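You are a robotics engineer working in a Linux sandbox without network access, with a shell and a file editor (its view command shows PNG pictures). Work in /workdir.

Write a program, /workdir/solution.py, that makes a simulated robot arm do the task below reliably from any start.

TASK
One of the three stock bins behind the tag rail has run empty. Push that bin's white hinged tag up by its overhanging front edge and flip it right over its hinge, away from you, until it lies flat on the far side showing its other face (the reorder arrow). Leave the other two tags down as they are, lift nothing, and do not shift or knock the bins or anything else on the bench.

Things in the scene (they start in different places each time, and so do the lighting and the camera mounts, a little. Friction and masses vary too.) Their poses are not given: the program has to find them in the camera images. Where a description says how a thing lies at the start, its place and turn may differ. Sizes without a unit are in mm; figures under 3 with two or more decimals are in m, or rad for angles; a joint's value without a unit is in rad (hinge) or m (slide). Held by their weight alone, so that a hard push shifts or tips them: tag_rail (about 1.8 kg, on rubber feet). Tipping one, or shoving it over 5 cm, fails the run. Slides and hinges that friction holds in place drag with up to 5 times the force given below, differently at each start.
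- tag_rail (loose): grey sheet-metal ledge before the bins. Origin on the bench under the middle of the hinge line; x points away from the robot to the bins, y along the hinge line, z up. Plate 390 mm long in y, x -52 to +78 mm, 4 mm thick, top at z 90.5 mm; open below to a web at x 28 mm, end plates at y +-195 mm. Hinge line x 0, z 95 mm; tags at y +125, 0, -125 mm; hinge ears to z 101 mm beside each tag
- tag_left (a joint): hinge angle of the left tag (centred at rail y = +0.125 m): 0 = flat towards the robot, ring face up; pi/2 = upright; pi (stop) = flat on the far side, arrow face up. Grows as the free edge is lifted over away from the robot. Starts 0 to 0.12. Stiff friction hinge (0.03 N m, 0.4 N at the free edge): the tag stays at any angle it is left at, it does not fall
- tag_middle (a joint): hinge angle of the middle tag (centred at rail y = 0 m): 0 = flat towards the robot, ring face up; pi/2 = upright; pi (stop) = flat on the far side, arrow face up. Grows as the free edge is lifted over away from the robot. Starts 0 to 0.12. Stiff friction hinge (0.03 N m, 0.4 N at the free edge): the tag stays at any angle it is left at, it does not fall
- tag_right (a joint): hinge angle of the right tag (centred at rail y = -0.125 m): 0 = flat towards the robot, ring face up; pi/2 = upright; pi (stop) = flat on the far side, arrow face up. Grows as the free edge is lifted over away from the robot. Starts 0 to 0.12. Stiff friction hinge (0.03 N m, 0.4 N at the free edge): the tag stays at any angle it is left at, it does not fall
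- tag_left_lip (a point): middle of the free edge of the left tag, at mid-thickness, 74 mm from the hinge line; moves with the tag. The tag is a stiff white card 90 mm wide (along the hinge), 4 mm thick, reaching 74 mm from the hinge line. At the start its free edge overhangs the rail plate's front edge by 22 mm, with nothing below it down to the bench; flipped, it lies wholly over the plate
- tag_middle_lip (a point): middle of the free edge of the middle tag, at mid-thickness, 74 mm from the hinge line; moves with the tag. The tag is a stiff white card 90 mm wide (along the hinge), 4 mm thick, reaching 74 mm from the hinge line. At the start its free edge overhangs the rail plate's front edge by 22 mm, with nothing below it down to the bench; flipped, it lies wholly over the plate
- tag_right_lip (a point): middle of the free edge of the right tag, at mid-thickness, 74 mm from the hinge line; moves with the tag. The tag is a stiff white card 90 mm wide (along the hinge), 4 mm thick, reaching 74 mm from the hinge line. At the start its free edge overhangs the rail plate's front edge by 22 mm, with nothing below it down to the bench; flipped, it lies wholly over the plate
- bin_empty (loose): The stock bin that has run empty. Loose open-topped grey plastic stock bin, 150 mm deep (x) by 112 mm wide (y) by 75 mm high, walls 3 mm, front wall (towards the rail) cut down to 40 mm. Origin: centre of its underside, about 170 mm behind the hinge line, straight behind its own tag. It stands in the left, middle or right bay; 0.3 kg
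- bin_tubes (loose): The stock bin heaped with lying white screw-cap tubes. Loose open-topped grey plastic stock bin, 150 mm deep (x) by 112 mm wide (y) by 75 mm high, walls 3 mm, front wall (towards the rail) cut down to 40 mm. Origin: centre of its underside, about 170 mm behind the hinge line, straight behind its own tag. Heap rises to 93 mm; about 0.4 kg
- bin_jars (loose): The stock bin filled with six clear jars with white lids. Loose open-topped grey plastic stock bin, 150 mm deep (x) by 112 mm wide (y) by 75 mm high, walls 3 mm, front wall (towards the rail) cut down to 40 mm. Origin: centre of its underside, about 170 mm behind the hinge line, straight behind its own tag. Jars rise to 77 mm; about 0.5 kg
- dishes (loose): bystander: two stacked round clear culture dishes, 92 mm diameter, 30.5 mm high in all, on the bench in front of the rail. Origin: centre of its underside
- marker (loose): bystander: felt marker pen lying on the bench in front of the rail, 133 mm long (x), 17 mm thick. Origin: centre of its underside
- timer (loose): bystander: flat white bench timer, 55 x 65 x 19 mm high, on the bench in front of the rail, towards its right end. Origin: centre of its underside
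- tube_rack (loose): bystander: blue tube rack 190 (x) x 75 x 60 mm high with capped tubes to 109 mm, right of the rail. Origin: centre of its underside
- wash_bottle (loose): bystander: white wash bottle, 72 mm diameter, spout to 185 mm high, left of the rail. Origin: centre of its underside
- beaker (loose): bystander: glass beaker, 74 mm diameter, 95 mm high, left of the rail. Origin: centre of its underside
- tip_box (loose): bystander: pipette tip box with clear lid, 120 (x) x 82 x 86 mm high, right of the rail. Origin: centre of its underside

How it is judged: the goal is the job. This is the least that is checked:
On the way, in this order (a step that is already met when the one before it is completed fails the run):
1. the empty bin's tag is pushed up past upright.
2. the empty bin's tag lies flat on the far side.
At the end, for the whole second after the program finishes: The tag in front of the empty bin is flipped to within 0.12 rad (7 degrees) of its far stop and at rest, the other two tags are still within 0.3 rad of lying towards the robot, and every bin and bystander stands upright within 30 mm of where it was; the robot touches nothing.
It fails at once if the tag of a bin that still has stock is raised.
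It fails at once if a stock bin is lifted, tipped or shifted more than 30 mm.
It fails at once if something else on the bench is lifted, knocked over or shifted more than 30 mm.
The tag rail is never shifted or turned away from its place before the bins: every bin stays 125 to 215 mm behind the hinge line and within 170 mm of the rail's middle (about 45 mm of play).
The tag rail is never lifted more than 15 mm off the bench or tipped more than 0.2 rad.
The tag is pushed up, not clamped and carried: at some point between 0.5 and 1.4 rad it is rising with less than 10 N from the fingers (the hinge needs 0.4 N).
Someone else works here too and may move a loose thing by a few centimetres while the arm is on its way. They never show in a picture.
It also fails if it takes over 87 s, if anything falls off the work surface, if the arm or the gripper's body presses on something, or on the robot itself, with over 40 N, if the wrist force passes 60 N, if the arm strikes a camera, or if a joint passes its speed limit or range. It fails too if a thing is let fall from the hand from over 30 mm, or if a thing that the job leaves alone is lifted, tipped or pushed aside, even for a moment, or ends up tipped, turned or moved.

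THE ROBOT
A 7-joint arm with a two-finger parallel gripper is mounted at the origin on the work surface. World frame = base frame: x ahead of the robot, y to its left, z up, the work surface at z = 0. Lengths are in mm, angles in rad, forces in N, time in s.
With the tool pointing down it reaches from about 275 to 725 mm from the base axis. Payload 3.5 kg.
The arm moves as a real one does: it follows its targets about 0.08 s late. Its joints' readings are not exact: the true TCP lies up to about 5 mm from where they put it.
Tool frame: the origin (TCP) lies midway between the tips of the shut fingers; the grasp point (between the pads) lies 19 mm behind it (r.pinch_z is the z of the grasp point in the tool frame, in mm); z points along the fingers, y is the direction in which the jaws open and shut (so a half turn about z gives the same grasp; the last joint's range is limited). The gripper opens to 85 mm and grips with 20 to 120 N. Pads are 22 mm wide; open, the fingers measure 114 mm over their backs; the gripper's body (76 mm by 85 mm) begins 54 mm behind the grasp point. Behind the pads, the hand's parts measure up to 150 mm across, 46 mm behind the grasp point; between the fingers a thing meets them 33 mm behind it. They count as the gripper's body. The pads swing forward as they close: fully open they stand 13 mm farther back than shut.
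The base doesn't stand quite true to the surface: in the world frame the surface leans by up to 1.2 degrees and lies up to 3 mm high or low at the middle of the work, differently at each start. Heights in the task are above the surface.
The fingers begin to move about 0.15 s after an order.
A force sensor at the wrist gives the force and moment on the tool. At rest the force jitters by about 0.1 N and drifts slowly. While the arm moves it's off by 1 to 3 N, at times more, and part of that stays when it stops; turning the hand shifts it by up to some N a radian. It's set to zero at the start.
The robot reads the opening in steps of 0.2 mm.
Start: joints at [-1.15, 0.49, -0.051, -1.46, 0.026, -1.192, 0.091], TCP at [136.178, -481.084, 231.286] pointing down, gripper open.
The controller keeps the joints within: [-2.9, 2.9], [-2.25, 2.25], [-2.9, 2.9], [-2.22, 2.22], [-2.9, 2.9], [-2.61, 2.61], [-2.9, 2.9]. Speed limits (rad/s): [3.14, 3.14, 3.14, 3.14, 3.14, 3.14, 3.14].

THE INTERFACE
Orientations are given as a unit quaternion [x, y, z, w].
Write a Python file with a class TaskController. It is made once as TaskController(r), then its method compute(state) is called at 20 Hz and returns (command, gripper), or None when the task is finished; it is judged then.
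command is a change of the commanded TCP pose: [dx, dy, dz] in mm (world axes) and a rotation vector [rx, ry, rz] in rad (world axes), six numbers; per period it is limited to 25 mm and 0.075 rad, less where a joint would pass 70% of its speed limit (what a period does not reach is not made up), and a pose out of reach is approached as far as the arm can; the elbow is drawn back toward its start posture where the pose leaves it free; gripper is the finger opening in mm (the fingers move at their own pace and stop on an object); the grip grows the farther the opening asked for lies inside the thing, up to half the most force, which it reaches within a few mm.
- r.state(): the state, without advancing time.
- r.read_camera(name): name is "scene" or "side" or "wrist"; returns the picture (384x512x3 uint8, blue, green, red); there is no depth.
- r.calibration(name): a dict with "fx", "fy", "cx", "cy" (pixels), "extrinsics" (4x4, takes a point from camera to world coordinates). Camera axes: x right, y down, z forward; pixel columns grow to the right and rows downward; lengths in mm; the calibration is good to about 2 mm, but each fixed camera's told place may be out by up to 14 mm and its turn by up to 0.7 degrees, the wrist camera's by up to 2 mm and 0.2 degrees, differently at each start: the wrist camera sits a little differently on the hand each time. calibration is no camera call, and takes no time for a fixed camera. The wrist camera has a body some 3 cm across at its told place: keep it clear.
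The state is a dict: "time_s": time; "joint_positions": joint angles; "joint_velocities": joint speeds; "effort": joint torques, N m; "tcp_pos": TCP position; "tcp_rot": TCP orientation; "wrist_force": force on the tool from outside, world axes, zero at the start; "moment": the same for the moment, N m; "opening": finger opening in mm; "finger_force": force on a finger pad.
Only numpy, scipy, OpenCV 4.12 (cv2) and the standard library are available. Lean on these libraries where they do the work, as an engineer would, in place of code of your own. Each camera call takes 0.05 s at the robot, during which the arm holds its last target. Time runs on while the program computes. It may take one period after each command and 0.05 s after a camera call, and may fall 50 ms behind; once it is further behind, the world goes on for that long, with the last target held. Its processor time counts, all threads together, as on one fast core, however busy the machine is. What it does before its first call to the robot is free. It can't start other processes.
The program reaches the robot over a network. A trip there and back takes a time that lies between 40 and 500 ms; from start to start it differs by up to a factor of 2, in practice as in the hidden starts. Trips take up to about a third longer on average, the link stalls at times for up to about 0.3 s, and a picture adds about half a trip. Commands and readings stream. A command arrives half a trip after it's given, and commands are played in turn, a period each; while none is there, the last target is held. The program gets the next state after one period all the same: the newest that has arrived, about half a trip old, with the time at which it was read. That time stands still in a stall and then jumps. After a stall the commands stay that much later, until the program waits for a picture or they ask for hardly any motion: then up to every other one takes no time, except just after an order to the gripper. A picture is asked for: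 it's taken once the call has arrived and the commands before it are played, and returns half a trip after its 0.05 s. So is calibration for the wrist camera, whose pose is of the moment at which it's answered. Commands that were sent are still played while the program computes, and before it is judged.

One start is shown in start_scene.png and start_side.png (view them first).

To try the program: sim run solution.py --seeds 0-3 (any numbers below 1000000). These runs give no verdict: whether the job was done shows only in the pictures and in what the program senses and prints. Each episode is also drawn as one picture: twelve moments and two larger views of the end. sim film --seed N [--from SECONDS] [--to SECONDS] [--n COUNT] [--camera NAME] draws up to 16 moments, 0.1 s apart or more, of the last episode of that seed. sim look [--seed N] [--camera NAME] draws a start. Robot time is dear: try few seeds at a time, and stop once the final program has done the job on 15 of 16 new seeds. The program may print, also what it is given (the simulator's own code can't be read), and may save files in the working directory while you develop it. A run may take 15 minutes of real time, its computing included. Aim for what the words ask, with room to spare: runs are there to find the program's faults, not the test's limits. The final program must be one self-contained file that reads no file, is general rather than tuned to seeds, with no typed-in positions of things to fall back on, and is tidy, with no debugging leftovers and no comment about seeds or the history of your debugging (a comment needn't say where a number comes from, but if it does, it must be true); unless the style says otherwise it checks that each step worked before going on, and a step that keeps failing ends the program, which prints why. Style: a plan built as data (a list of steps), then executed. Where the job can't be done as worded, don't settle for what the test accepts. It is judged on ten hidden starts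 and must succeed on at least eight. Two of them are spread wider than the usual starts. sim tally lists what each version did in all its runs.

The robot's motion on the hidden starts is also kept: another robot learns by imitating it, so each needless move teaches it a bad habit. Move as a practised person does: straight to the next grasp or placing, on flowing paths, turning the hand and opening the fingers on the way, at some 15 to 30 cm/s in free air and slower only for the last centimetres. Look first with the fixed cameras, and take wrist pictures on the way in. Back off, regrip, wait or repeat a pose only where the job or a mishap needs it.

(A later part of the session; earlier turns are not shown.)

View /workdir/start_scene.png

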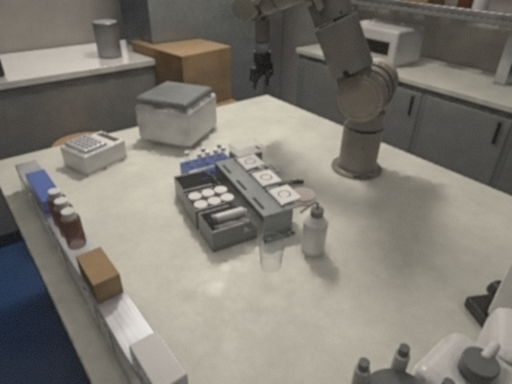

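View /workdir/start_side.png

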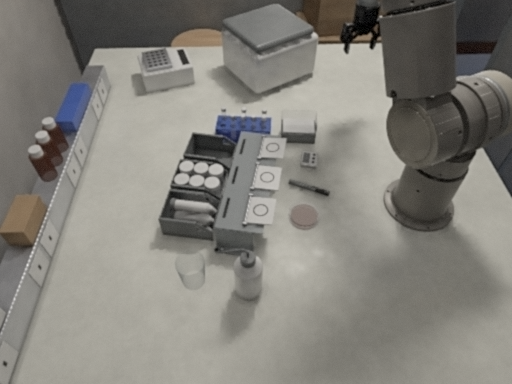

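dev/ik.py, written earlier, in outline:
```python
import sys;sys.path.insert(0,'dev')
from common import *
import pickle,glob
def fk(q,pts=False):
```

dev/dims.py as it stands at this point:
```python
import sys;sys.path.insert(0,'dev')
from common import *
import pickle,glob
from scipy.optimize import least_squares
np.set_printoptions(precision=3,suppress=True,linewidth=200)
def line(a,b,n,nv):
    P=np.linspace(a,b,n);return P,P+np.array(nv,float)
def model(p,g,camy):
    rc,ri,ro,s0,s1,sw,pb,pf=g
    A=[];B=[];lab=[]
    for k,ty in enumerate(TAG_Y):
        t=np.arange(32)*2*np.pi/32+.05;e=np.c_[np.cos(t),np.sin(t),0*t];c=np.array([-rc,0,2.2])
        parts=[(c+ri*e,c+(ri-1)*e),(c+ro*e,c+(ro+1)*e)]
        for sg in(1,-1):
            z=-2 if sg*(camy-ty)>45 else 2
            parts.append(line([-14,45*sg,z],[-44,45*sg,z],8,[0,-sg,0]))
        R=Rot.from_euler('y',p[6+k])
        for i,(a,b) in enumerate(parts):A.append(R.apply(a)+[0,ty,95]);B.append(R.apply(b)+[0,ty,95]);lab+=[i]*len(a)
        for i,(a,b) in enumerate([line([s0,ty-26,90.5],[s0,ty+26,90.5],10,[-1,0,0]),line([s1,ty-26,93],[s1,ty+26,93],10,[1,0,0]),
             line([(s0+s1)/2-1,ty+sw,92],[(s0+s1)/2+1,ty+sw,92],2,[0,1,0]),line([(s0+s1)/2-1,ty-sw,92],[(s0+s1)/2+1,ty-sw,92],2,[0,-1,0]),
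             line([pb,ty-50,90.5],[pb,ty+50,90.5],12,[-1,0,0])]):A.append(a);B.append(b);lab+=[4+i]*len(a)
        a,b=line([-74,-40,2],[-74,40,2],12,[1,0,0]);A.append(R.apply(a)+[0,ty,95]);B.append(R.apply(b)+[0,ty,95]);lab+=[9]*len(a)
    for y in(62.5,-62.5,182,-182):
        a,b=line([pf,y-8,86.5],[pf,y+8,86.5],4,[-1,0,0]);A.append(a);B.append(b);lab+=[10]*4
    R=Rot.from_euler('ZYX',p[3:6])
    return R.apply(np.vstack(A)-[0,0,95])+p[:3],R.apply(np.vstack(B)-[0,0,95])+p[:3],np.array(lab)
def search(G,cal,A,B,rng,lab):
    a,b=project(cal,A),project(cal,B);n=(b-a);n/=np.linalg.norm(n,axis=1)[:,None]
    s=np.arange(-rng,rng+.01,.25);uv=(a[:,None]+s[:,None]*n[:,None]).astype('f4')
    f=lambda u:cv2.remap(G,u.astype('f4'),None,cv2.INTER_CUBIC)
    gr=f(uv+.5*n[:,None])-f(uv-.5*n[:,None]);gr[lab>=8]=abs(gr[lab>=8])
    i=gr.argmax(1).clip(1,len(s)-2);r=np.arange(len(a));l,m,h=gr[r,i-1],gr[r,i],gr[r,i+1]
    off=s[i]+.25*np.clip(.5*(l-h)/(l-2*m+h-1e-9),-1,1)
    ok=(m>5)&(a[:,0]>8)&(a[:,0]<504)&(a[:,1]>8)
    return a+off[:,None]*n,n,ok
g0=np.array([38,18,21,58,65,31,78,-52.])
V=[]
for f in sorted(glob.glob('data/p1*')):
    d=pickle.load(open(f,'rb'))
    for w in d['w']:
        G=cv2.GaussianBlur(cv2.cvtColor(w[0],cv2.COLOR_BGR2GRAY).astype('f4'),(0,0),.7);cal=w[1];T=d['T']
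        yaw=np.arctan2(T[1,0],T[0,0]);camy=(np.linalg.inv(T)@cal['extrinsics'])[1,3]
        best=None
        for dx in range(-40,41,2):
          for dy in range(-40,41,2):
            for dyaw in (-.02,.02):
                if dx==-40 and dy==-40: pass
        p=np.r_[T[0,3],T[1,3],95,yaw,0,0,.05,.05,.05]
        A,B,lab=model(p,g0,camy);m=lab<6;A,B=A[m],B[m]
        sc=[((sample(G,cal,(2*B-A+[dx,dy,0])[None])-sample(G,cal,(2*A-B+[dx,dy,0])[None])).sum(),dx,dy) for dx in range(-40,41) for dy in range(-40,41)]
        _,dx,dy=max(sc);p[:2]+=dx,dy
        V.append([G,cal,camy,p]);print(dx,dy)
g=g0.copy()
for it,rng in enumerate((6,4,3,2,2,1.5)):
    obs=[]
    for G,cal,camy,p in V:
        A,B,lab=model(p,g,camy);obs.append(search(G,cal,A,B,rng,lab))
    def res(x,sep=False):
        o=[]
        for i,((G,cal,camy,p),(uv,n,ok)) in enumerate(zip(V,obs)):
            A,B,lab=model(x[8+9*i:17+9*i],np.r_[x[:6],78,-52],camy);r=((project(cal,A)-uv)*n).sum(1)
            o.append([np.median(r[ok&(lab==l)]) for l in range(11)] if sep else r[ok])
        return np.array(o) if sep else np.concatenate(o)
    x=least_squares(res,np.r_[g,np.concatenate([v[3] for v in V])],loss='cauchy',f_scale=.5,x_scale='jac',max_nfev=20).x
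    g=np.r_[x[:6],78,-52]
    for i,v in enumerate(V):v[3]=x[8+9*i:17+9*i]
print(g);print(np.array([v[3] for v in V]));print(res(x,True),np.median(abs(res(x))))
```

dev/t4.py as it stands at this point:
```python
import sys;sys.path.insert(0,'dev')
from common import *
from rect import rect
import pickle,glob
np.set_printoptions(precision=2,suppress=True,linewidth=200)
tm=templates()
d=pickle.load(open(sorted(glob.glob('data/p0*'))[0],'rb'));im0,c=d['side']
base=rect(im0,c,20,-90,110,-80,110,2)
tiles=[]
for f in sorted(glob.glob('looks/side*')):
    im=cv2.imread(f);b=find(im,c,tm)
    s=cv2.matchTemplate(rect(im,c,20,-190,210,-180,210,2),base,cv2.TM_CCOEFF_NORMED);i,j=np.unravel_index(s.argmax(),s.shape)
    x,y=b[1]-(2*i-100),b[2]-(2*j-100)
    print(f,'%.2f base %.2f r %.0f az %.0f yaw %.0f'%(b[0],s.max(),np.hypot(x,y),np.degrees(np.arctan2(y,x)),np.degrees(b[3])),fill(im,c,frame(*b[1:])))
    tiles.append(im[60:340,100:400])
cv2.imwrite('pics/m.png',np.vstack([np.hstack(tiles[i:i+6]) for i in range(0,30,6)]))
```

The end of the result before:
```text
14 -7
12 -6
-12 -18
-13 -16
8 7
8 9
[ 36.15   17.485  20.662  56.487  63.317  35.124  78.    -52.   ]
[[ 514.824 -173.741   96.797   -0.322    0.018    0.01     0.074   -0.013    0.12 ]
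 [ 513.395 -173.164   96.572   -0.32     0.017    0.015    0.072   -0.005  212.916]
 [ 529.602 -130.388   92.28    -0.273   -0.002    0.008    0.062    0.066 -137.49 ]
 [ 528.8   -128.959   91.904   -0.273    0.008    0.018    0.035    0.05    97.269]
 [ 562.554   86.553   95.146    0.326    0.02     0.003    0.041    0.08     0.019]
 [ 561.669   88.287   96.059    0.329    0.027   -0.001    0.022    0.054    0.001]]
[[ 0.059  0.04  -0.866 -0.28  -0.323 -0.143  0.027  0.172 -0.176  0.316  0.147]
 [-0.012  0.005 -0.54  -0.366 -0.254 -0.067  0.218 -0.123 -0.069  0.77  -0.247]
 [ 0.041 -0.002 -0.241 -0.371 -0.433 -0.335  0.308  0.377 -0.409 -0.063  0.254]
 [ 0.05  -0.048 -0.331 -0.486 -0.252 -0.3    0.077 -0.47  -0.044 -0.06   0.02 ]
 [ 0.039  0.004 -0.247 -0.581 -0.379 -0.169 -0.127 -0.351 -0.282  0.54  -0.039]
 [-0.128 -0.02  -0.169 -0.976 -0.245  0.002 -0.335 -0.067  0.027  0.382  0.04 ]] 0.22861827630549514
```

```bash
cd /workdir; python3 - <<'E'
s=open('dev/dims.py').read()
s=s.replace("r=((project(cal,A)-uv)*n).sum(1)","c=np.array([cal['cx'],cal['cy']]);q=(project(cal,A)-c)/cal['fx'];r=((c+cal['fx']*q*(1+KK*x[6]*(q**2).sum(1)[:,None])-uv)*n).sum(1)+x[7]")
s=s.replace("if sep else r[ok])","if sep else np.r_[r[ok],(x[8+9*i+6:17+9*i]-.06)*5,x[6]*.01])")
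s=s.replace("g=np.r_[x[:6],78,-52]\n","g=np.r_[x[:6],78,-52];kk=x[6:8]\n").replace("np.r_[g,np.conc","np.r_[g[:6],kk,np.conc").replace("g=g0.copy()","g=g0.copy();kk=np.zeros(2);KK=float(sys.argv[1])")
s=s.replace("loss='cauchy'","loss='soft_l1'").replace("max_nfev=20","max_nfev=40").replace("print(g);","print(g,kk);")
open('dev/dims.py','w').write(s)
E
export OMP_NUM_THREADS=1; python3 dev/dims.py 0 > o0 & python3 dev/dims.py 1 >o1; wait; tail -n 13 o0 o1; rm o0 o1
```

```text
==> o0 <==
[ 35.906  17.636  20.495  56.387  63.363  34.945  78.    -52.   ] [-0.     0.198]
[[ 514.485 -173.616   97.24    -0.322    0.02     0.013    0.066   -0.016    0.127]
 [ 512.963 -173.053   96.716   -0.321    0.015    0.017    0.08    -0.001    0.06 ]
 [ 529.398 -130.4     92.471   -0.274    0.004    0.013    0.025    0.056    0.043]
 [ 528.598 -128.997   91.901   -0.275    0.005    0.018    0.028    0.054    0.06 ]
 [ 562.287   86.516   95.652    0.327    0.023    0.001    0.037    0.07    -0.007]
 [ 561.26    88.192   96.202    0.331    0.023   -0.001    0.037    0.066   -0.008]]
[[ 0.005  0.119 -0.415 -0.182  0.017 -0.046 -0.056  0.298  0.06   0.126  0.617]
 [-0.082  0.017 -0.379 -0.325  0.108  0.122 -0.029  0.034  0.066  0.851  0.294]
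 [ 0.07   0.007  0.041 -0.153 -0.091 -0.176  0.169  0.422 -0.046 -0.131  0.669]
 [ 0.015 -0.088  0.014 -0.243 -0.011 -0.033 -0.167 -0.243  0.027 -0.105  0.266]
 [ 0.016  0.03  -0.14  -0.445 -0.025 -0.038 -0.123 -0.038 -0.065  0.389  0.368]
 [-0.084 -0.051 -0.297 -0.6    0.032  0.103 -0.287 -0.005  0.106  0.101  0.398]] 0.17735179265330636

==> o1 <==
[ 35.897  17.618  20.533  56.353  63.419  34.992  78.    -52.   ] [-0.006  0.162]
[[ 514.405 -173.622   97.712   -0.323    0.016    0.009    0.067   -0.014    0.139]
 [ 512.778 -173.053   97.165   -0.322    0.012    0.013    0.082    0.003    0.06 ]
 [ 529.332 -130.408   92.984   -0.275    0.002    0.009    0.023    0.058    0.07 ]
 [ 528.326 -128.963   92.469   -0.277    0.004    0.014    0.03     0.059    0.06 ]
 [ 562.206   86.482   96.095    0.328    0.02     0.002    0.042    0.07    -0.004]
 [ 561.037   88.121   96.712    0.332    0.022   -0.001    0.043    0.069   -0.006]]
[[ 0.011  0.082 -0.387 -0.204  0.011 -0.048 -0.13   0.408  0.014  0.094  0.571]
 [-0.063  0.079 -0.331 -0.302  0.101  0.173 -0.019  0.22   0.077  0.834  0.389]
 [ 0.064  0.007  0.048 -0.097 -0.101 -0.141  0.128  0.416 -0.046 -0.174  0.634]
 [ 0.01  -0.149 -0.053 -0.237  0.009 -0.043 -0.397  0.009  0.037 -0.117  0.201]
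 [ 0.036  0.032 -0.053 -0.241 -0.042 -0.044 -0.179 -0.273 -0.046  0.38   0.334]
 [-0.086 -0.022 -0.155 -0.338  0.008  0.088 -0.316 -0.309  0.064  0.19   0.358]] 0.17961290195591445
```

```bash
cd /workdir; cat > solution.py <<'E'
"""Flip the reorder tag of the empty stock bin.

The fixed cameras find the rail and the empty bin, and one wrist picture on the way in
measures the rail closely. The shut fingers, leaning back, slip under the tag's overhang
and sweep it over the hinge onto its far stop. A wrist picture on the way out checks it.

Lengths are in mm and angles in rad. The rail frame used here has its origin on the hinge
line at the middle tag: x towards the bins, y along the hinge, z up.
"""
from dataclasses import dataclass
from typing import Callable

import cv2
import numpy as np
from scipy.interpolate import PchipInterpolator
from scipy.optimize import least_squares
from scipy.spatial.transform import Rotation, RotationSpline

cv2.setNumThreads(1)

# The rail and its tags.
BAYS = ("left", "middle", "right")
TAG_Y = (125.0, 0.0, -125.0)
HINGE_HEIGHT = 95.0
TAG_LENGTH, TAG_HALF_WIDTH, TAG_HALF_THICK = 74.0, 45.0, 2.0
PLATE_FRONT, PLATE_BACK, PLATE_HALF_LENGTH, PLATE_TOP = -52.0, 78.0, 195.0, -4.5
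TAG_DOWN, TAG_FLIPPED = 0.06, np.pi
FLAT_TOLERANCE = 0.07
# The ring on each tag and the dark stop strip behind it, measured in wrist pictures.
RING_CENTRE, RING_INNER, RING_OUTER = 36.0, 17.6, 20.5
STOP_FRONT, STOP_BACK, STOP_HALF_WIDTH, STOP_TOP = 56.4, 63.4, 35.0, -2.0

# The robot.
PERIOD = 0.05
SHUT = 0.0
PAD_HALF_WIDTH = 11.0
TOOL_LENGTH = 361.0         # from the wrist joint to the TCP
HAND_OUTLINE = np.array([   # the shut hand as the wrist camera sees it, in the tool frame
    [13, -75, -85], [13, -32, -40], [11, -18, 6], [11, 18, 6], [13, 32, -40], [13, 75, -85],
    [30, 75, -115], [30, -75, -115]], float)

# The motion.
TRAVEL_SPEED, NEAR_SPEED, SWEEP_SPEED, TOUCH_SPEED = 300.0, 160.0, 140.0, 50.0
ACCELERATION = 700.0
TURN_RADIUS = 300.0         # a turn of one radian takes at least as long as this much travel
LOOK_POINT = (-112.0, 45.0)     # TCP x, z in the rail frame for the picture before the flip
CHECK_POINT = (-15.0, 90.0)     # and for the one after it
HOOK_DEPTH, HOOK_GAP = 26.0, 5.5    # fingertip past the tag's edge, and clear of it
PUSH_RADIUS = 60.0          # distance of the fingertip from the hinge during the sweep
FORCE_LIMIT = 15.0
PATH_TOLERANCE = 10.0
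MAX_FAILURES = 3


class StepFailed(Exception):
    """A step did not have the effect it was meant to have."""


@dataclass
class Pose:
    pos: np.ndarray
    rot: Rotation

    def apply(self, points):
        return np.asarray(points, float) @ self.rot.as_matrix().T + self.pos

    def inv(self):
        return Pose(-self.rot.inv().apply(self.pos), self.rot.inv())

    def __mul__(self, other):
        return Pose(self.apply(other.pos), self.rot * other.rot)

    @property
    def yaw(self):
        return self.rot.as_euler("ZYX")[0]


def level_rail(x, y, yaw):
    return Pose(np.array([x, y, HINGE_HEIGHT]), Rotation.from_euler("z", yaw))


def tcp_pose(state):
    return Pose(np.array(state["tcp_pos"], float), Rotation.from_quat(state["tcp_rot"]))


def camera_pose(calibration):
    matrix = np.asarray(calibration["extrinsics"], float)
    return Pose(matrix[:3, 3], Rotation.from_matrix(matrix[:3, :3]))


def grid(xs, ys, z):
    x, y = np.meshgrid(xs, ys, indexing="ij")
    return np.stack([x, y, np.full(x.shape, z)], axis=-1)


# ---------------------------------------------------------------------------- seeing

class View:
    """A grey picture with the camera that took it; pixels of no use hold NaN."""

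    def __init__(self, picture, calibration, pose):
        grey = cv2.cvtColor(picture, cv2.COLOR_BGR2GRAY).astype(np.float32)
        self.grey = cv2.GaussianBlur(grey, (0, 0), 0.7)
        self.focal = np.array([calibration["fx"], calibration["fy"]])
        self.centre = np.array([calibration["cx"], calibration["cy"]])
        self.pose = pose
        self.from_world = pose.inv()

    def project(self, points):
        local = self.from_world.apply(points)
        return local[..., :2] / np.maximum(local[..., 2:], 1.0) * self.focal + self.centre

    def sample(self, pixels):
        return cv2.remap(self.grey, pixels.astype(np.float32), None, cv2.INTER_LINEAR,
                         borderValue=np.nan)

    def hide(self, outline):
        mask = np.zeros(self.grey.shape, np.uint8)
        cv2.fillPoly(mask, [self.project(outline).round().astype(np.int32)], 1)
        self.grey[mask > 0] = np.nan


def rail_template(angles, cell):
    """The plate seen from above, `cell` mm a pixel, and the rail x, y of its first pixel."""
    points = grid(np.arange(PLATE_FRONT, PLATE_BACK - 2) + 0.5,
                  np.arange(3 - PLATE_HALF_LENGTH, PLATE_HALF_LENGTH - 3) + 0.5, 0.0)
    shade = np.full(points.shape[:2], 0.5, np.float32)
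    for tag_y, angle in zip(TAG_Y, angles):
        x, y = points[..., 0], np.abs(points[..., 1] - tag_y)
        shade[(x > STOP_FRONT) & (x < STOP_BACK) & (y < STOP_HALF_WIDTH)] = 0.1
        along = -x / np.cos(angle)
        shade[(along > 0) & (along < TAG_LENGTH) & (y < TAG_HALF_WIDTH)] = 1.0
        if angle < np.pi / 2:
            radius = np.hypot(along - RING_CENTRE, y)
            shade[(radius > RING_INNER) & (radius < RING_OUTER)] = 0.1
    template = cv2.resize(shade, None, fx=1 / cell, fy=1 / cell, interpolation=cv2.INTER_AREA)
    return template, points[0, 0, :2] + (cell - 1) / 2


def search_rail(view, around, angles, reach_x, reach_y, reach_yaw, yaw_step, cell):
    """Match the plate's look near the pose `around`. Returns (correlation, rail pose)."""
    template, corner = rail_template(angles, cell)
    xs = corner[0] + np.arange(-reach_x, reach_x + template.shape[0] * cell, cell)
    ys = corner[1] + np.arange(-reach_y, reach_y + template.shape[1] * cell, cell)
    plane = grid(xs, ys, 0.0)
    matches = []
    for turn in np.arange(-reach_yaw, reach_yaw + 1e-6, yaw_step):
        frame = around * Pose(np.zeros(3), Rotation.from_euler("z", turn))
        top = view.sample(view.project(frame.apply(plane)))
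        seen = np.isfinite(top)
        top[~seen] = top[seen].mean() if seen.any() else 0.0
        scores = cv2.matchTemplate(top, template, cv2.TM_CCOEFF_NORMED)
        _, score, _, (j, i) = cv2.minMaxLoc(scores)
        origin = frame.apply([xs[i] - corner[0], ys[j] - corner[1], 0.0])
        matches.append((score, Pose(origin, frame.rot)))
    return max(matches, key=lambda match: match[0])


def bin_whiteness(view, rail):
    """Brightness in each bin's mouth relative to the tags: stock is white, a bin is grey."""
    def patch(x_from, x_to, tag_y, z):
        points = grid(np.arange(x_from, x_to, 4.0), tag_y + np.arange(-36, 37, 4.0), z)
        return np.nan_to_num(view.sample(view.project(rail.apply(points))))

    white = np.median([patch(-60, -10, y, TAG_HALF_THICK) for y in TAG_Y])
    return np.array([np.percentile(patch(125, 220, y, -19.0), 85) for y in TAG_Y]) / white


class RailEdges:
    """Points on the visible edges of the rail and its tags, each with its brighter side.

    `owner` is the bay of the tag that carries a point, or -1 for the plate.
    """

    def __init__(self, eye, angles):
        parts = []
        for bay, (tag_y, angle) in enumerate(zip(TAG_Y, angles)):
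            for points, bright in self._tag_edges(eye - [0, tag_y, 0], angle):
                parts.append((points + [0, tag_y, 0], bright, bay))
            if angle < 2.0:
                for points, bright in self._stop_edges():
                    parts.append((points + [0, tag_y, 0], bright, -1))
        self.points = np.vstack([points for points, _, _ in parts])
        self.bright = np.vstack([np.broadcast_to(b, points.shape) for points, b, _ in parts])
        self.owner = np.concatenate([np.full(len(points), bay) for points, _, bay in parts])

    @staticmethod
    def _tag_edges(eye, angle):
        eye = Rotation.from_euler("y", -angle).apply(eye)
        face = np.sign(eye[2]) * TAG_HALF_THICK
        over_plate = -PLATE_FRONT - 6 if angle < np.pi / 2 else TAG_LENGTH - 4
        for side in (1, -1):
            z = -face if side * eye[1] > TAG_HALF_WIDTH else face
            y = side * TAG_HALF_WIDTH
            yield np.linspace([-14, y, z], [-over_plate, y, z], 12), [0, -side, 0]
        if angle > 1.0:
            z = -face if eye[0] < -TAG_LENGTH else face
            yield np.linspace([-TAG_LENGTH, -40, z], [-TAG_LENGTH, 40, z], 16), [1, 0, 0]
        if face > 0:
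            turns = np.linspace(0, 2 * np.pi, 24, endpoint=False)
            outward = np.column_stack([np.cos(turns), np.sin(turns), np.zeros_like(turns)])
            centre = np.array([-RING_CENTRE, 0, face])
            yield centre + RING_INNER * outward, -outward
            yield centre + RING_OUTER * outward, outward

    @staticmethod
    def _stop_edges():
        span = STOP_HALF_WIDTH - 6
        for x, z, bright in ((STOP_FRONT, PLATE_TOP, -1), (STOP_BACK, STOP_TOP, 1)):
            yield np.linspace([x, -span, z], [x, span, z], 10), [bright, 0, 0]
        middle, z = (STOP_FRONT + STOP_BACK) / 2, (PLATE_TOP + STOP_TOP) / 2
        for side in (1, -1):
            y = side * STOP_HALF_WIDTH
            yield np.linspace([middle - 1, y, z], [middle + 1, y, z], 2), [0, side, 0]

    def pixels(self, view, rail, angles, offset=0.0):
        turn = np.append(angles, 0.0)[self.owner]
        x, y, z = (self.points + offset * self.bright).T
        cos, sin = np.cos(turn), np.sin(turn)
        return view.project(rail.apply(np.column_stack([cos * x + sin * z, y, cos * z - sin * x])))

    def locate(self, view, rail, angles, reach):
        """Look across each edge, `reach` pixels either way, for the strongest step to bright.

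        Returns the pixels found, the edge normals, which points are in view and which
        of them show a step.
        """
        expected = self.pixels(view, rail, angles)
        normal = self.pixels(view, rail, angles, offset=1.0) - expected
        normal /= np.maximum(np.linalg.norm(normal, axis=1, keepdims=True), 1e-9)
        shifts = np.arange(-reach - 0.5, reach + 0.51, 0.25)
        profile = view.sample(expected[:, None] + shifts[:, None] * normal[:, None])
        in_view = np.isfinite(profile).all(axis=1)
        step = np.nan_to_num(profile[:, 4:] - profile[:, :-4])
        peak = step.max(axis=1)
        weight = np.maximum(step - 0.8 * peak[:, None], 1e-9)
        shift = weight @ shifts[2:-2] / weight.sum(axis=1)
        return expected + shift[:, None] * normal, normal, in_view, in_view & (peak > 4.0)


@dataclass
class RailFit:
    rail: Pose
    angles: np.ndarray
    support: float      # share of all edge points in view that lie on an edge of the picture
    tag_support: float  # the same for the wanted tag alone, out of all its points


def fit_rail(view, rail, angles, bay, with_tag=True):
    """Refine the rail's pose and the tag angles on the edges of a wrist picture."""
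    edges = RailEdges(rail.inv().apply(view.pose.pos), angles)
    wanted = edges.owner == bay
    used = np.ones_like(wanted) if with_tag else ~wanted
    guess = np.concatenate([rail.pos, [rail.yaw, 0.0, 0.0], angles])
    trust = np.array([0.01, 0.01, 0.2, 1.0, 60.0, 60.0, 8.0, 8.0, 8.0])

    def unpack(params):
        return Pose(params[:3], Rotation.from_euler("ZYX", params[3:6])), params[6:]

    def misfit(params):
        return np.sum((edges.pixels(view, *unpack(params)) - found) * normal, axis=1)

    params = guess
    for reach in (8.0, 4.0, 2.0):
        found, normal, in_view, stepped = edges.locate(view, *unpack(params), reach)
        params = least_squares(
            lambda p: np.concatenate([misfit(p)[stepped & used], trust * (p - guess)]),
            params, loss="soft_l1", f_scale=0.5, x_scale=[1.0] * 3 + [0.01] * 6, max_nfev=8).x
    good = stepped & (np.abs(misfit(params)) < 1.0)
    support = (good & used).sum() / max((in_view & used).sum(), 60)
    return RailFit(*unpack(params), support, good[wanted].mean())


def scan_tag_angle(view, rail, angles, bay):
    """The angle at which the outline of one tag best fits the picture."""
    eye = rail.inv().apply(view.pose.pos)

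    def support(angle):
        trial = np.where(np.arange(len(angles)) == bay, angle, angles)
        edges = RailEdges(eye, trial)
        return edges.locate(view, rail, trial, 1.0)[3][edges.owner == bay].mean()

    return max(np.linspace(0.0, np.pi, 64), key=support)


# ---------------------------------------------------------------------------- moving

def hand_rotation(tilt, lean):
    """The hand in the rail frame: its top tilted towards the robot and leant towards +y."""
    return Rotation.from_euler("YX", [-tilt, np.pi - lean])


class Stroke:
    """Hand poses, in the rail frame, for flipping the tag of one bay.

    The fingers must tilt to get under the tag. That draws the wrist towards the base, so
    where the elbow would run out of travel the hand also leans along the hinge.
    """

    def __init__(self, rail, bay, side=None):
        base = rail.inv().apply([0.0, 0.0, 0.0])
        self.side = side or (1 if TAG_Y[bay] - base[1] > -40 else -1)
        lip = np.array([-TAG_LENGTH, TAG_Y[bay], 0.0])

        def wrist_radius():
            wrist = lip - hand_rotation(self.tilt, self.lean).apply([0, 0, TOOL_LENGTH])
            return np.hypot(*(wrist - base)[:2])

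        self.tilt, self.lean = np.radians(30), 0.0
        while wrist_radius() < 360 and abs(self.lean) < np.radians(30):
            self.lean += self.side * np.radians(1)
        while wrist_radius() < 310 and self.tilt > np.radians(22):
            self.tilt -= np.radians(1)
        # Off centre, so that the leaning hand stays clear of the next tag.
        self.y = TAG_Y[bay] - 25.0 * self.lean
        # The hand ends upright unless the far side is near the end of its reach.
        far = np.hypot(PUSH_RADIUS - base[0], self.y - base[1])
        self.end_tilt = np.interp(far, [650, 780], [0.0, np.radians(22)])

    def look(self):
        x, z = LOOK_POINT
        return Pose(np.array([x, self.y, z]), hand_rotation(self.tilt, self.lean))

    def check(self):
        x, z = CHECK_POINT
        return Pose(np.array([x, self.y, z]), hand_rotation(np.radians(12), 0.0))

    def at_lip(self, angle, depth, gap):
        """The fingertip `depth` past the tag's lower free edge, the finger `gap` short of it."""
        lip = Rotation.from_euler("y", angle).apply([-TAG_LENGTH, self.y, -TAG_HALF_THICK])
        offset = hand_rotation(self.tilt, 0.0).apply([-gap - PAD_HALF_WIDTH, 0.0, depth])
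        return Pose(lip + offset, hand_rotation(self.tilt, self.lean))

    def on_arc(self, angle):
        """The fingertip against the underside of a tag standing at `angle`."""
        tilt = np.interp(angle, [0.8, 2.8], [self.tilt, self.end_tilt])
        lean = np.interp(angle, [0.5, 2.4], [self.lean, 0.0])
        rot, tag = hand_rotation(tilt, lean), Rotation.from_euler("y", angle)
        # Closing in on the hinge gradually keeps the tag's edge from jamming on the finger.
        radius = PUSH_RADIUS + np.interp(angle, [0.0, 0.45, 0.9, 2.4, np.pi], [5, 1, -1, -1, 4])
        front = tag.inv().apply(rot.apply([PAD_HALF_WIDTH, 0.0, 0.0]))
        # The tip's front edge pushes, or its rear edge once the tag has passed the tip's slope.
        tcp = [-radius - front[0], self.y, -TAG_HALF_THICK - abs(front[2])]
        return Pose(tag.apply(tcp), rot)

    def flip(self, start):
        """(pose, speed) keys that take a tag from the angle `start` to its far stop."""
        if start < 0.9:
            keys = [(self.at_lip(start, -8.0, 14.0), NEAR_SPEED),
                    (self.at_lip(start, 14.0, 10.0), SWEEP_SPEED),
                    (self.at_lip(start, HOOK_DEPTH, HOOK_GAP), TOUCH_SPEED)]
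            first = start
        else:
            first = min(start, np.pi) - 0.3
            above = self.on_arc(first) * Pose(np.array([0, 0, -40.0]), Rotation.identity())
            keys = [(above, NEAR_SPEED)]
        for angle in np.linspace(first, np.pi, 2 + int((np.pi - first) / 0.12)):
            margin = min(angle - first, np.pi - angle)
            speed = np.interp(margin, [0.0, 0.4], [TOUCH_SPEED, SWEEP_SPEED])
            keys.append((self.on_arc(angle), speed))
        return keys


def swing(start, goal):
    """(pose, speed) keys from `start` to `goal` along an arc about the robot's base."""
    ends = np.array([[np.hypot(*p.pos[:2]), np.arctan2(p.pos[1], p.pos[0]), p.pos[2],
                      *p.rot.inv().as_euler("xyz")] for p in (start, goal)])
    turn = (goal.rot * start.rot.inv()).as_rotvec()
    keys = []
    for share in np.linspace(0, 1, 11)[1:]:
        radius, azimuth, z = (ends[0] + share * (ends[1] - ends[0]))[:3]
        pos = np.array([radius * np.cos(azimuth), radius * np.sin(azimuth), z])
        keys.append((Pose(pos, Rotation.from_rotvec(share * turn) * start.rot), TRAVEL_SPEED))
    return keys


def trajectory(start, keys):
    """One pose a period along a smooth path from rest at `start`, through `keys`, to rest."""
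    poses = [start] + [pose for pose, _ in keys]
    speeds = [keys[0][1]] + [speed for _, speed in keys]
    gaps = [max(np.linalg.norm(b.pos - a.pos), TURN_RADIUS * (b.rot * a.rot.inv()).magnitude(), 0.1)
            for a, b in zip(poses, poses[1:])]
    knots = np.concatenate([[0.0], np.cumsum(gaps)])
    path = PchipInterpolator(knots, [pose.pos for pose in poses])
    turn = RotationSpline(knots, Rotation.concatenate([pose.rot for pose in poses]))

    s, ds = np.linspace(0.0, knots[-1], int(knots[-1]) + 3, retstep=True)
    bend = np.maximum(np.linalg.norm(path(s, 2), axis=1), 1e-6)
    speed = np.minimum(np.interp(s, knots, speeds), np.sqrt(ACCELERATION / bend))
    speed[[0, -1]] = 0.0
    for order in (range(1, len(s)), range(len(s) - 2, -1, -1)):
        for i in order:
            reachable = np.sqrt(speed[i - order.step] ** 2 + 2 * ACCELERATION * ds)
            speed[i] = min(speed[i], reachable)
    times = np.concatenate([[0.0], np.cumsum(2 * ds / (speed[1:] + speed[:-1]))])
    along = np.interp(np.arange(-PERIOD, times[-1] + 3 * PERIOD, PERIOD), times, s)
    along = np.convolve(along, np.ones(3) / 3, mode="valid")[1:]
    return [Pose(pos, rot) for pos, rot in zip(path(along), turn(along))]


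# ---------------------------------------------------------------------------- the job

@dataclass
class Step:
    name: str
    action: Callable    # returns the commands to send, if any; raises StepFailed
    on_failure: str     # the step to go on from if this one fails


class TaskController:
    def __init__(self, r):
        self.r = r
        self.state = None
        self.target = None          # the TCP pose last commanded
        self.wrist_calibration = None
        self.wrist_mount = None
        self.rail = None
        self.bay = None
        self.angles = np.full(len(BAYS), TAG_DOWN)
        self.stroke = None
        self.plan = [
            Step("survey", self.survey, on_failure="survey"),
            Step("approach", self.approach, on_failure="approach"),
            Step("measure", self.measure, on_failure="survey"),
            Step("flip", self.flip, on_failure="withdraw"),
            Step("withdraw", self.withdraw, on_failure="withdraw"),
            Step("verify", self.verify, on_failure="approach"),
        ]
        self.commands = self.execute()

    def compute(self, state):
        self.state = state
        return next(self.commands, None)

    def execute(self):
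        names = [step.name for step in self.plan]
        failures = dict.fromkeys(names, 0)
        index = 0
        while index < len(self.plan):
            step = self.plan[index]
            try:
                yield from step.action() or ()
                index += 1
            except StepFailed as reason:
                failures[step.name] += 1
                print(f"{step.name} failed: {reason}")
                if failures[step.name] >= MAX_FAILURES:
                    print(f"Giving up: {step.name} failed {MAX_FAILURES} times.")
                    return
                index = names.index(step.on_failure)
        print(f"Done: the {BAYS[self.bay]} tag lies at {self.angles[self.bay]:.2f} rad.")

    # The steps.

    def survey(self):
        """Find the rail and the empty bin with the fixed cameras."""
        if self.wrist_mount is None:
            self.wrist_calibration = self.r.calibration("wrist")
            self.target = tcp_pose(self.r.state())
            self.wrist_mount = self.target.inv() * camera_pose(self.wrist_calibration)
        ahead = level_rail(500.0, 0.0, 0.0)     # the middle of the arm's reach
        rails, whiteness = [], []
        for name in ("side", "scene"):
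            calibration = self.r.calibration(name)
            view = View(self.r.read_camera(name), calibration, camera_pose(calibration))
            score, rail = search_rail(view, ahead, self.angles, 300, 400,
                                      np.radians(48), np.radians(3), cell=4)
            if score > 0.55:
                rails.append(rail)
                whiteness.append(bin_whiteness(view, rail))
        if not rails:
            raise StepFailed("the fixed cameras do not show the rail")
        if np.linalg.norm(rails[0].pos - rails[-1].pos) > 70:
            raise StepFailed("the fixed cameras disagree on where the rail is")
        if self.bay is None:
            whiteness = np.mean(whiteness, axis=0)
            darkest, second = np.sort(whiteness)[:2]
            if second - darkest < 0.12:
                raise StepFailed(f"no bin looks clearly empty (whiteness {whiteness.round(2)})")
            self.bay = int(np.argmin(whiteness))
        x, y, yaw = np.mean([[*rail.pos[:2], rail.yaw] for rail in rails], axis=0)
        self.rail = level_rail(x, y, yaw)
        self.stroke = Stroke(self.rail, self.bay)

    def approach(self):
        """Swing to just above and before the tag, shutting the fingers on the way."""
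        yield from self.move(swing(self.target, self.rail * self.stroke.look()))
        yield from self.hold(2)
        if self.state["opening"] > 5.0:
            raise StepFailed("the fingers are not shut")

    def measure(self):
        """Measure the rail and the tag from close by; the rail may have been moved."""
        view = self.wrist_view()
        fit = self.fit(view, self.angles, reach=64)
        if fit.tag_support < 0.6:
            fit = self.fit(view, self.angles, reach=64, with_tag=False)
            fit.angles[self.bay] = scan_tag_angle(view, fit.rail, fit.angles, self.bay)
            fit = fit_rail(view, fit.rail, fit.angles, self.bay)
        if fit.support < 0.6 or fit.tag_support < 0.5:
            raise StepFailed("the wrist picture does not show the rail and the tag clearly")
        self.rail, self.angles = fit.rail, np.clip(fit.angles, 0.0, np.pi)
        self.stroke = Stroke(self.rail, self.bay, self.stroke.side)

    def flip(self):
        """Slip under the tag's edge and sweep it over onto its far stop."""
        keys = self.stroke.flip(self.angles[self.bay])
        yield from self.move([(self.rail * pose, speed) for pose, speed in keys], guarded=True)
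        yield from self.hold(1)

    def withdraw(self):
        """Draw the fingers off along their length and rise to where the tag is in view."""
        clear = self.target * Pose(np.array([0.0, 0.0, -25.0]), Rotation.identity())
        yield from self.move([(clear, NEAR_SPEED), (self.rail * self.stroke.check(), TRAVEL_SPEED)])
        yield from self.hold(1)

    def verify(self):
        """Check in a wrist picture that the tag lies flat on the far side."""
        angles = self.angles.copy()
        angles[self.bay] = TAG_FLIPPED
        fit = self.fit(self.wrist_view(), angles, reach=40)
        if fit.support < 0.6 or fit.tag_support < 0.6:
            raise StepFailed("the tag is not seen lying on the far side")
        self.rail, self.angles = fit.rail, fit.angles
        if self.angles[self.bay] < TAG_FLIPPED - FLAT_TOLERANCE:
            raise StepFailed(f"the tag stopped at {self.angles[self.bay]:.2f} rad")

    # Their helpers.

    def wrist_view(self):
        """Take a wrist picture, the arm at rest, and go on from the pose the arm reports."""
        picture = self.r.read_camera("wrist")
        self.target = tcp_pose(self.r.state())
        view = View(picture, self.wrist_calibration, self.target * self.wrist_mount)
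        view.hide(self.target.apply(HAND_OUTLINE))
        return view

    def fit(self, view, angles, reach, with_tag=True):
        _, rail = search_rail(view, self.rail, angles, reach, reach,
                              np.radians(14), np.radians(2), cell=2)
        return fit_rail(view, rail, angles, self.bay, with_tag)

    def move(self, keys, guarded=False):
        poses = trajectory(self.target, keys)
        path = np.array([self.target.pos] + [pose.pos for pose in poses])
        rest_force = np.array(self.state["wrist_force"])
        started = self.r.state()["time_s"]
        for pose in poses:
            turn = (pose.rot * self.target.rot.inv()).as_rotvec()
            command = np.concatenate([pose.pos - self.target.pos, turn])
            self.target = pose
            yield command, SHUT
            if guarded and self.state["time_s"] > started:
                force = np.linalg.norm(self.state["wrist_force"] - rest_force)
                if force > FORCE_LIMIT:
                    raise StepFailed(f"the fingers met {force:.0f} N")
                if np.linalg.norm(path - self.state["tcp_pos"], axis=1).min() > PATH_TOLERANCE:
                    raise StepFailed("the arm could not keep to the path")

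    @staticmethod
    def hold(periods):
        for _ in range(periods):
            yield np.zeros(6), SHUT
E
python3 - <<'E'
s=open('/workdir/solution.py').read()
s=s.replace("""p.pos[2],
                      *p.rot.inv().as_euler("xyz")] for p in (start, goal)])""","""p.pos[2]]
                     for p in (start, goal)])""").replace("(ends[0] + share * (ends[1] - ends[0]))[:3]","ends[0] + share * (ends[1] - ends[0])")
open('/workdir/solution.py','w').write(s)
E
cat > dev/tv.py <<'E'
import sys;sys.path.insert(0,'.')
from solution import *
import pickle,glob,time
np.set_printoptions(precision=3,suppress=True,linewidth=200)
A=np.full(3,.06)
def fixed(im,c):
    v=View(im,c,camera_pose(c));t=time.time();s,r=search_rail(v,level_rail(500,0,0),A,300,400,np.radians(48),np.radians(3),4);return s,r,bin_whiteness(v,r),time.time()-t
for f in sorted(glob.glob('data/p1*')):
    d=pickle.load(open(f,'rb'))
    for n in('scene','side'):
        s,r,w,t=fixed(*d[n]);print(n,round(s,2),r.pos,r.yaw,w,t)
    for w in d['w']:
        v=View(w[0],w[1],camera_pose(w[1]));v.hide(tcp_pose(w[3]).apply(HAND_OUTLINE))
        t=time.time();s,r2=search_rail(v,r,A,64,64,np.radians(14),np.radians(2),2);t1=time.time()
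        F=fit_rail(v,r2,A,d['k']);t2=time.time()
        print('  ',round(s,2),r2.pos,F.rail.pos,F.rail.rot.as_euler('ZYX'),F.angles,round(F.support,2),round(F.tag_support,2),round(t1-t,3),round(t2-t1,3),scan_tag_angle(v,F.rail,F.angles,d['k']))
c=d['side'][1];o=[]
for f in sorted(glob.glob('looks/side*')):
    s,r,w,t=fixed(cv2.imread(f),c);o.append([s,*np.sort(w),np.diff(np.sort(w))[0]])
print(np.min(o,0),np.max(o,0))
E
cat > dev/tm.py <<'E'
import sys;sys.path.insert(0,'.');sys.path.insert(0,'dev')
from ik import fk,step,Q0
from solution import *
from multiprocessing import Pool
np.set_printoptions(precision=2,suppress=True,linewidth=200)
M=1-np.eye(7)[0]
def one(seed):
    g=np.random.default_rng(seed);x,y,yaw,k=g.uniform(470,620),g.uniform(-230,230),g.uniform(-.45,.45),g.integers(3)
    rail=level_rail(x,y,yaw);S=Stroke(rail,k);q=Q0;p,R,_=fk(q);cur=Pose(p,Rotation.from_matrix(R));out=[]
    for ph in range(3):
        keys=[lambda:swing(cur,rail*S.look()),lambda:[(rail*a,v) for a,v in S.flip(.05)],lambda:[(cur*Pose(np.array([0,0,-25.]),Rotation.identity()),160),(rail*S.check(),300)]][ph]()
        T=trajectory(cur,keys);v=0;e=0;el=0
        for P in T:
            q2=step(q,P.pos,P.rot.as_matrix(),.04,it=3,mask=M);v=max(v,abs(q2-q).max()*20);q=q2;e=max(e,np.linalg.norm(fk(q)[0]-P.pos));el=max(el,-q[3])
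        cur=T[-1];out+=[len(T)/20,v,e,el]
    b=rail.inv().apply([0,0,0])
    return [x,y,yaw,k,-74-b[0],TAG_Y[k]-b[1],np.degrees(S.tilt),np.degrees(S.lean),*out]
if __name__=='__main__':
    o=np.array(Pool(4).map(one,range(300)))
    print(np.percentile(o,[0,10,50,90,100],axis=0))
    bad=(o[:,[9,13,17]].max(1)>1.8)|(o[:,[10,14,18]].max(1)>.5)|(o[:,[11,15,19]].max(1)>2.2)
    print(bad.sum());print(o[bad])
E
export OMP_NUM_THREADS=1; python3 dev/tv.py; python3 dev/tm.py
```

```text
scene 0.8 [ 486.341 -191.847   95.   ] -0.3665191429188096 [0.512 1.04  0.992] 0.11666536331176758
side 0.82 [ 503.844 -168.574   95.   ] -0.3665191429188096 [0.474 1.02  0.998] 0.11920475959777832
   0.56 [ 514.539 -174.372   95.   ] [ 514.619 -173.697   96.594] [-0.322  0.013  0.013] [0.082 0.007 0.134] 0.97 1.0 0.044 0.017 0.0
   0.62 [ 514.539 -174.372   95.   ] [ 513.19  -173.189   95.935] [-0.322  0.008  0.016] [0.097 0.027 0.06 ] 0.97 1.0 0.038 0.016 0.049866550056980846
scene 0.77 [ 535.179 -100.531   95.   ] -0.2617993877991499 [0.523 1.093 1.149] 0.11810564994812012
side 0.82 [ 542.615 -114.787   95.   ] -0.3141592653589798 [0.537 1.082 1.111] 0.12671160697937012
   0.65 [ 527.489 -131.256   95.   ] [ 529.443 -130.333   92.595] [-0.273  0.008  0.017] [0.015 0.055 0.046] 1.0 1.0 0.039 0.016 0.0
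   0.63 [ 528.041 -129.333   95.   ] [ 528.714 -128.999   91.567] [-0.274  0.004  0.021] [0.03  0.067 0.06 ] 0.99 1.0 0.046 0.018 0.0
scene 0.8 [579.133  93.005  95.   ] 0.3141592653589785 [1.053 0.452 1.038] 0.1153573989868164
side 0.87 [558.78   77.981  95.   ] 0.3141592653589785 [1.026 0.552 0.997] 0.1177830696105957
   0.78 [562.014  87.443  95.   ] [562.357  86.558  95.033] [0.328 0.015 0.001] [0.062 0.092 0.02 ] 0.95 1.0 0.04 0.014 0.0
   0.77 [561.396  89.345  95.   ] [561.35   88.259  95.697] [ 0.332  0.018 -0.001] [0.058 0.088 0.014] 0.92 1.0 0.036 0.016 0.049866550056980846
[0.595 0.26  0.788 0.848 0.303] [0.903 0.662 1.143 1.275 0.813]
[[ 470.6  -229.86   -0.45    0.    284.13 -574.66   22.    -30.      1.6     0.45    0.      1.51    2.85    0.45    0.      1.34    0.9     0.35    0.      0.83]
 [ 488.29 -189.14   -0.37    0.    386.67 -264.66   30.    -18.1     2.1     0.8     0.      1.89    2.9     0.79    0.      1.81    0.95    0.68    0.      1.3 ]
 [ 556.39   12.24    0.01    1.    461.86    3.78   30.      0.      2.65    1.2     0.      2.11    3.25    0.98    0.      2.07    0.95    1.09    0.      1.56]
 [ 608.58  173.42    0.36    2.    533.61  307.59   30.     23.1     3.6     1.62    0.      2.18    3.6     1.69    0.      2.18    0.95    1.29    0.      1.81]
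 [ 619.65  228.79    0.45    2.    578.53  504.46   30.     30.      4.05    2.21   62.89    2.22    3.7     1.99   20.5     2.22    0.95    1.37    0.      2.05]]
45
[[ 563.76  182.72    0.25    2.    517.37  -86.33   30.     -7.      2.8     0.62    0.      2.21    3.2     1.19    3.28    2.22    0.95    1.25    0.      1.54]
 [ 594.65  -63.96    0.18    1.    499.17 -170.8    30.      0.      2.4     0.63    3.57    2.22    3.2     0.99   11.1     2.22    0.95    1.21    0.      1.55]
 [ 477.51    2.91    0.02    1.    403.49   -5.36   28.     30.      2.4     2.     31.94    2.22    3.6     0.88    0.      2.22    0.95    1.08    0.      1.84]
 [ 605.48 -198.87    0.16    0.    493.38 -165.22   30.     -3.      2.35    0.83    0.      2.2     3.25    1.16    0.      2.22    0.95    1.26    0.      1.57]
 [ 536.55   31.51    0.37    0.    438.07  -38.26   30.     30.      2.85    1.85   10.01    2.22    3.7     0.82    0.      2.19    0.95    1.14    0.      1.75]
 [ 586.09  -28.12    0.32    0.    472.92  -87.55   30.    -18.      2.8     0.93    0.      2.17    3.4     1.89    0.      2.17    0.95    1.2     0.      1.67]
 [ 562.36   34.14    0.02    2.    488.88 -100.75   30.    -13.      2.3     1.09    0.      2.17    3.3     1.97    0.      2.17    0.95    1.24    0.      1.62]
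 [ 503.37    8.55   -0.38    2.    390.62   68.86   30.     30.      2.15    1.95    0.      2.22    3.7     0.89    0.      2.16    0.95    1.06    0.      1.85]
 [ 518.64 -217.51   -0.4     2.    488.4  -122.95   30.    -10.      1.6     1.58    0.      2.15    3.3     1.81    0.      2.16    0.95    1.24    0.      1.61]
 [ 477.11    8.38   -0.11    2.    399.14  -63.05   30.    -30.      2.1     1.48    0.      2.21    3.7     1.47    0.      2.21    0.95    1.03    0.      1.89]
 [ 542.66  160.23    0.16    2.    486.97  -51.12   30.    -20.      2.7     1.      0.      2.17    3.45    1.84    0.      2.16    0.95    1.24    0.      1.64]
 [ 543.9   -90.45   -0.21    2.    476.84 -101.03   30.    -16.      1.95    1.4     0.      2.15    3.35    1.91    0.      2.15    0.95    1.21    0.      1.66]
 [ 476.65  -12.99   -0.03    1.    402.82    2.93   29.     30.      2.35    2.03   31.25    2.22    3.65    0.88    0.      2.22    0.95    1.08    0.      1.85]
 [ 512.46  188.72    0.29    2.    470.94  -89.28   30.    -18.      2.7     0.96    0.      2.17    3.4     1.88    0.      2.17    0.95    1.19    0.      1.68]
 [ 560.13 -195.11   -0.13    1.    507.26 -118.11   30.     -6.      2.05    0.98    0.      2.19    3.25    1.29    0.      2.21    0.95    1.28    0.      1.56]
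 [ 579.38  107.59    0.04    2.    509.5   -42.69   30.    -15.      2.55    0.97    0.      2.18    3.35    1.99    0.      2.18    0.95    1.32    0.      1.57]
 [ 571.14  -31.14    0.02    1.    496.51  -41.15   30.    -19.      2.5     1.08    0.      2.17    3.4     1.97    0.      2.16    0.95    1.27    0.      1.61]
 [ 545.9    29.94    0.01    2.    472.19 -100.91   30.    -17.      2.25    1.18    0.      2.16    3.35    1.88    0.      2.16    0.95    1.19    0.      1.67]
 [ 494.     39.53    0.29    0.    410.53   20.92   30.     30.      2.9     1.86   13.87    2.22    3.7     0.87    0.      2.17    0.95    1.09    0.      1.82]
 [ 516.9  -126.81   -0.29    1.    457.68   24.27   30.     30.      2.15    1.82    0.      2.14    3.7     0.8     0.      2.09    0.95    1.19    0.      1.69]
 [ 480.59 -160.6    -0.32    1.    432.71   -1.42   30.     30.      2.      2.09    4.01    2.22    3.7     0.83    0.      2.19    0.95    1.14    0.      1.77]
 [ 579.18 -164.61   -0.06    1.    514.01 -129.61   30.     -1.      2.15    0.68    4.99    2.22    3.15    1.05   13.58    2.22    0.95    1.19    0.      1.53]
 [ 597.76   -2.92   -0.1     2.    521.13  -68.91   30.     -7.      2.3     0.72    0.      2.21    3.2     1.15    6.62    2.22    0.95    1.24    0.      1.53]
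 [ 537.99 -194.1    -0.17    1.    489.54  -97.67   30.    -13.      2.      1.27    0.      2.16    3.3     1.98    0.      2.16    0.95    1.25    0.      1.62]
 [ 566.97   46.53    0.03    2.    494.08  -94.99   30.    -12.      2.35    1.04    0.      2.18    3.3     1.89    0.      2.18    0.95    1.26    0.      1.61]
 [ 616.27    5.61   -0.13    2.    536.74  -42.45   30.     -2.      2.35    0.7     0.      2.21    3.05    1.21    3.23    2.22    0.95    1.12    0.      1.48]
 [ 480.25    2.85   -0.2     2.    396.31  -27.77   23.     30.      2.      2.08   42.28    2.22    3.5     0.9    13.47    2.22    0.95    1.06    0.      1.86]
 [ 556.41   77.33    0.05    2.    485.48  -74.43   30.    -17.      2.45    1.1     0.      2.17    3.35    1.96    0.      2.17    0.95    1.24    0.      1.64]
 [ 521.94  -25.92    0.28    0.    419.74  -46.22   30.    -30.      2.75    1.13    0.      2.22    3.7     1.51    0.      2.21    0.95    1.07    0.      1.84]
 [ 526.58   93.68    0.2     2.    460.7  -137.8    30.    -14.      2.4     1.07    0.      2.16    3.35    1.92    0.      2.16    0.95    1.16    0.      1.69]
 [ 603.01  -41.49    0.16    1.    514.99 -135.76   30.      0.      2.5     0.59    7.86    2.22    3.1     1.06   14.26    2.22    0.95    1.17    0.      1.52]
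 [ 471.24    7.38    0.37    0.    367.6   -39.64   22.     30.      2.7     2.21   62.89    2.22    3.5     0.95   20.5     2.22    0.95    1.01    0.      1.93]
 [ 556.93   77.27    0.05    2.    485.91  -73.54   30.    -17.      2.45    1.1     0.      2.17    3.35    1.96    0.      2.17    0.95    1.24    0.      1.64]
 [ 484.18   36.33   -0.35    2.    368.37   75.14   30.     30.      2.2     1.98   16.51    2.22    3.7     0.92    0.      2.18    0.95    1.02    0.      1.91]
 [ 531.78  162.75    0.41    1.    478.73  -61.47   30.    -20.      3.      0.88    0.      2.18    3.45    1.81    0.      2.18    0.95    1.22    0.      1.66]
 [ 568.87 -223.23   -0.23    1.    531.17  -84.88   30.      0.      2.      0.81    0.      2.21    3.05    1.2     7.09    2.22    0.95    1.12    0.      1.49]
 [ 503.08  -66.65    0.21    0.    403.38  -47.17   30.    -30.      2.6     1.24    8.88    2.22    3.7     1.53    4.51    2.22    0.95    1.04    0.      1.88]
 [ 483.82  -24.7    -0.14    1.    408.32   45.4    30.     30.      2.4     1.89    0.      2.22    3.7     0.87    0.      2.16    0.95    1.09    0.      1.82]
 [ 531.13  -14.44   -0.35    2.    430.36   42.13   30.     30.      2.1     1.91    0.      2.18    3.7     0.83    0.      2.13    0.95    1.13    0.      1.76]
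 [ 521.53   31.59    0.35    0.    427.21  -22.58   30.     30.      2.85    1.88   16.37    2.22    3.7     0.84    0.      2.19    0.95    1.12    0.      1.78]
 [ 520.59 -175.58   -0.38    1.    474.53   30.99   30.     25.      2.05    1.8     0.      2.13    3.55    0.79    0.      2.09    0.95    1.24    0.      1.64]
 [ 500.81  -18.05    0.37    0.    386.11  -73.59   30.    -30.      2.7     1.15    5.98    2.22    3.7     1.45    2.47    2.22    0.95    1.      0.      1.93]
 [ 547.01 -118.53   -0.06    1.    478.77  -87.8    30.    -17.      2.2     1.21    0.      2.16    3.35    1.92    0.      2.16    0.95    1.21    0.      1.66]
 [ 564.52 -221.62    0.09    0.    467.24 -148.6    30.    -11.      2.25    1.14    0.      2.16    3.3     1.85    0.      2.16    0.95    1.17    0.      1.66]
 [ 567.01   16.85    0.13    2.    490.68 -179.05   30.     -1.      2.25    0.82    0.      2.21    3.25    0.99    6.17    2.22    0.95    1.25    0.      1.57]]
```

```bash
cd /workdir; python3 - <<'E'
s=open('solution.py').read()
a=s.index("def swing(");b=s.index("def trajectory(")
s=s[:a]+'''def swing(start, goal):
    """(pose, speed) keys from `start` to `goal` along an arc about the robot's base.

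    The hand turns with the base, and takes up its tilt mostly in the later part of the way.
    """
    first, last = (np.array([np.hypot(*p.pos[:2]), np.arctan2(p.pos[1], p.pos[0]), p.pos[2]])
                   for p in (start, goal))
    turn = (Rotation.from_euler("z", first[1] - last[1]) * goal.rot * start.rot.inv()).as_rotvec()
    keys = []
    for share in np.linspace(0, 1, 11)[1:]:
        radius, azimuth, z = first + share * (last - first)
        pos = np.array([radius * np.cos(azimuth), radius * np.sin(azimuth), z])
        rot = (Rotation.from_euler("z", azimuth - first[1])
               * Rotation.from_rotvec(share ** 1.5 * turn) * start.rot)
        keys.append((Pose(pos, rot), TRAVEL_SPEED))
    return keys


'''+s[b:]
s=s.replace("while wrist_radius() < 360 and","while wrist_radius() < (365 if self.side > 0 else 395) and")
s=s.replace("np.radians(30), 0.0","np.radians(28), 0.0").replace("> -40 else","> -30 else")
s=s.replace("[0.8, 2.8]","[0.5, 2.4]").replace("[0.5, 2.4], [self.lean","[0.5, 2.7], [self.lean").replace("TURN_RADIUS = 300.0","TURN_RADIUS = 220.0")
open('solution.py','w').write(s)
E
export OMP_NUM_THREADS=1; python3 dev/tm.py
```

```text
[[ 470.6  -229.86   -0.45    0.    284.13 -574.66   23.    -30.      1.6     0.55    0.      1.49    2.85    0.45    0.      1.35    0.9     0.35    0.      0.84]
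 [ 488.29 -189.14   -0.37    0.    386.67 -264.66   28.    -25.      2.      0.92    0.      1.84    2.9     0.96    0.      1.82    0.95    0.68    0.      1.3 ]
 [ 556.39   12.24    0.01    1.    461.86    3.78   28.      0.      2.65    1.34    0.      2.08    2.95    1.19    0.      2.08    0.95    1.09    0.      1.56]
 [ 608.58  173.42    0.36    2.    533.61  307.59   28.     21.      3.6     1.76    0.      2.15    3.2     1.87    0.      2.14    0.95    1.29    0.      1.82]
 [ 619.65  228.79    0.45    2.    578.53  504.46   28.     30.      4.05    2.45   61.64    2.22    3.2     2.18   32.36    2.22    0.95    1.37    0.      2.06]]
67
[[ 550.72  -72.1    -0.12 ...    1.26    0.      1.62]
 [ 563.76  182.72    0.25 ...    1.25    0.      1.55]
 [ 587.17   48.69    0.19 ...    1.31    0.      1.57]
 ...
 [ 564.52 -221.62    0.09 ...    1.16    0.      1.67]
 [ 567.01   16.85    0.13 ...    1.25    0.      1.57]
 [ 481.18 -103.31   -0.18 ...    1.03    0.      1.82]]
```

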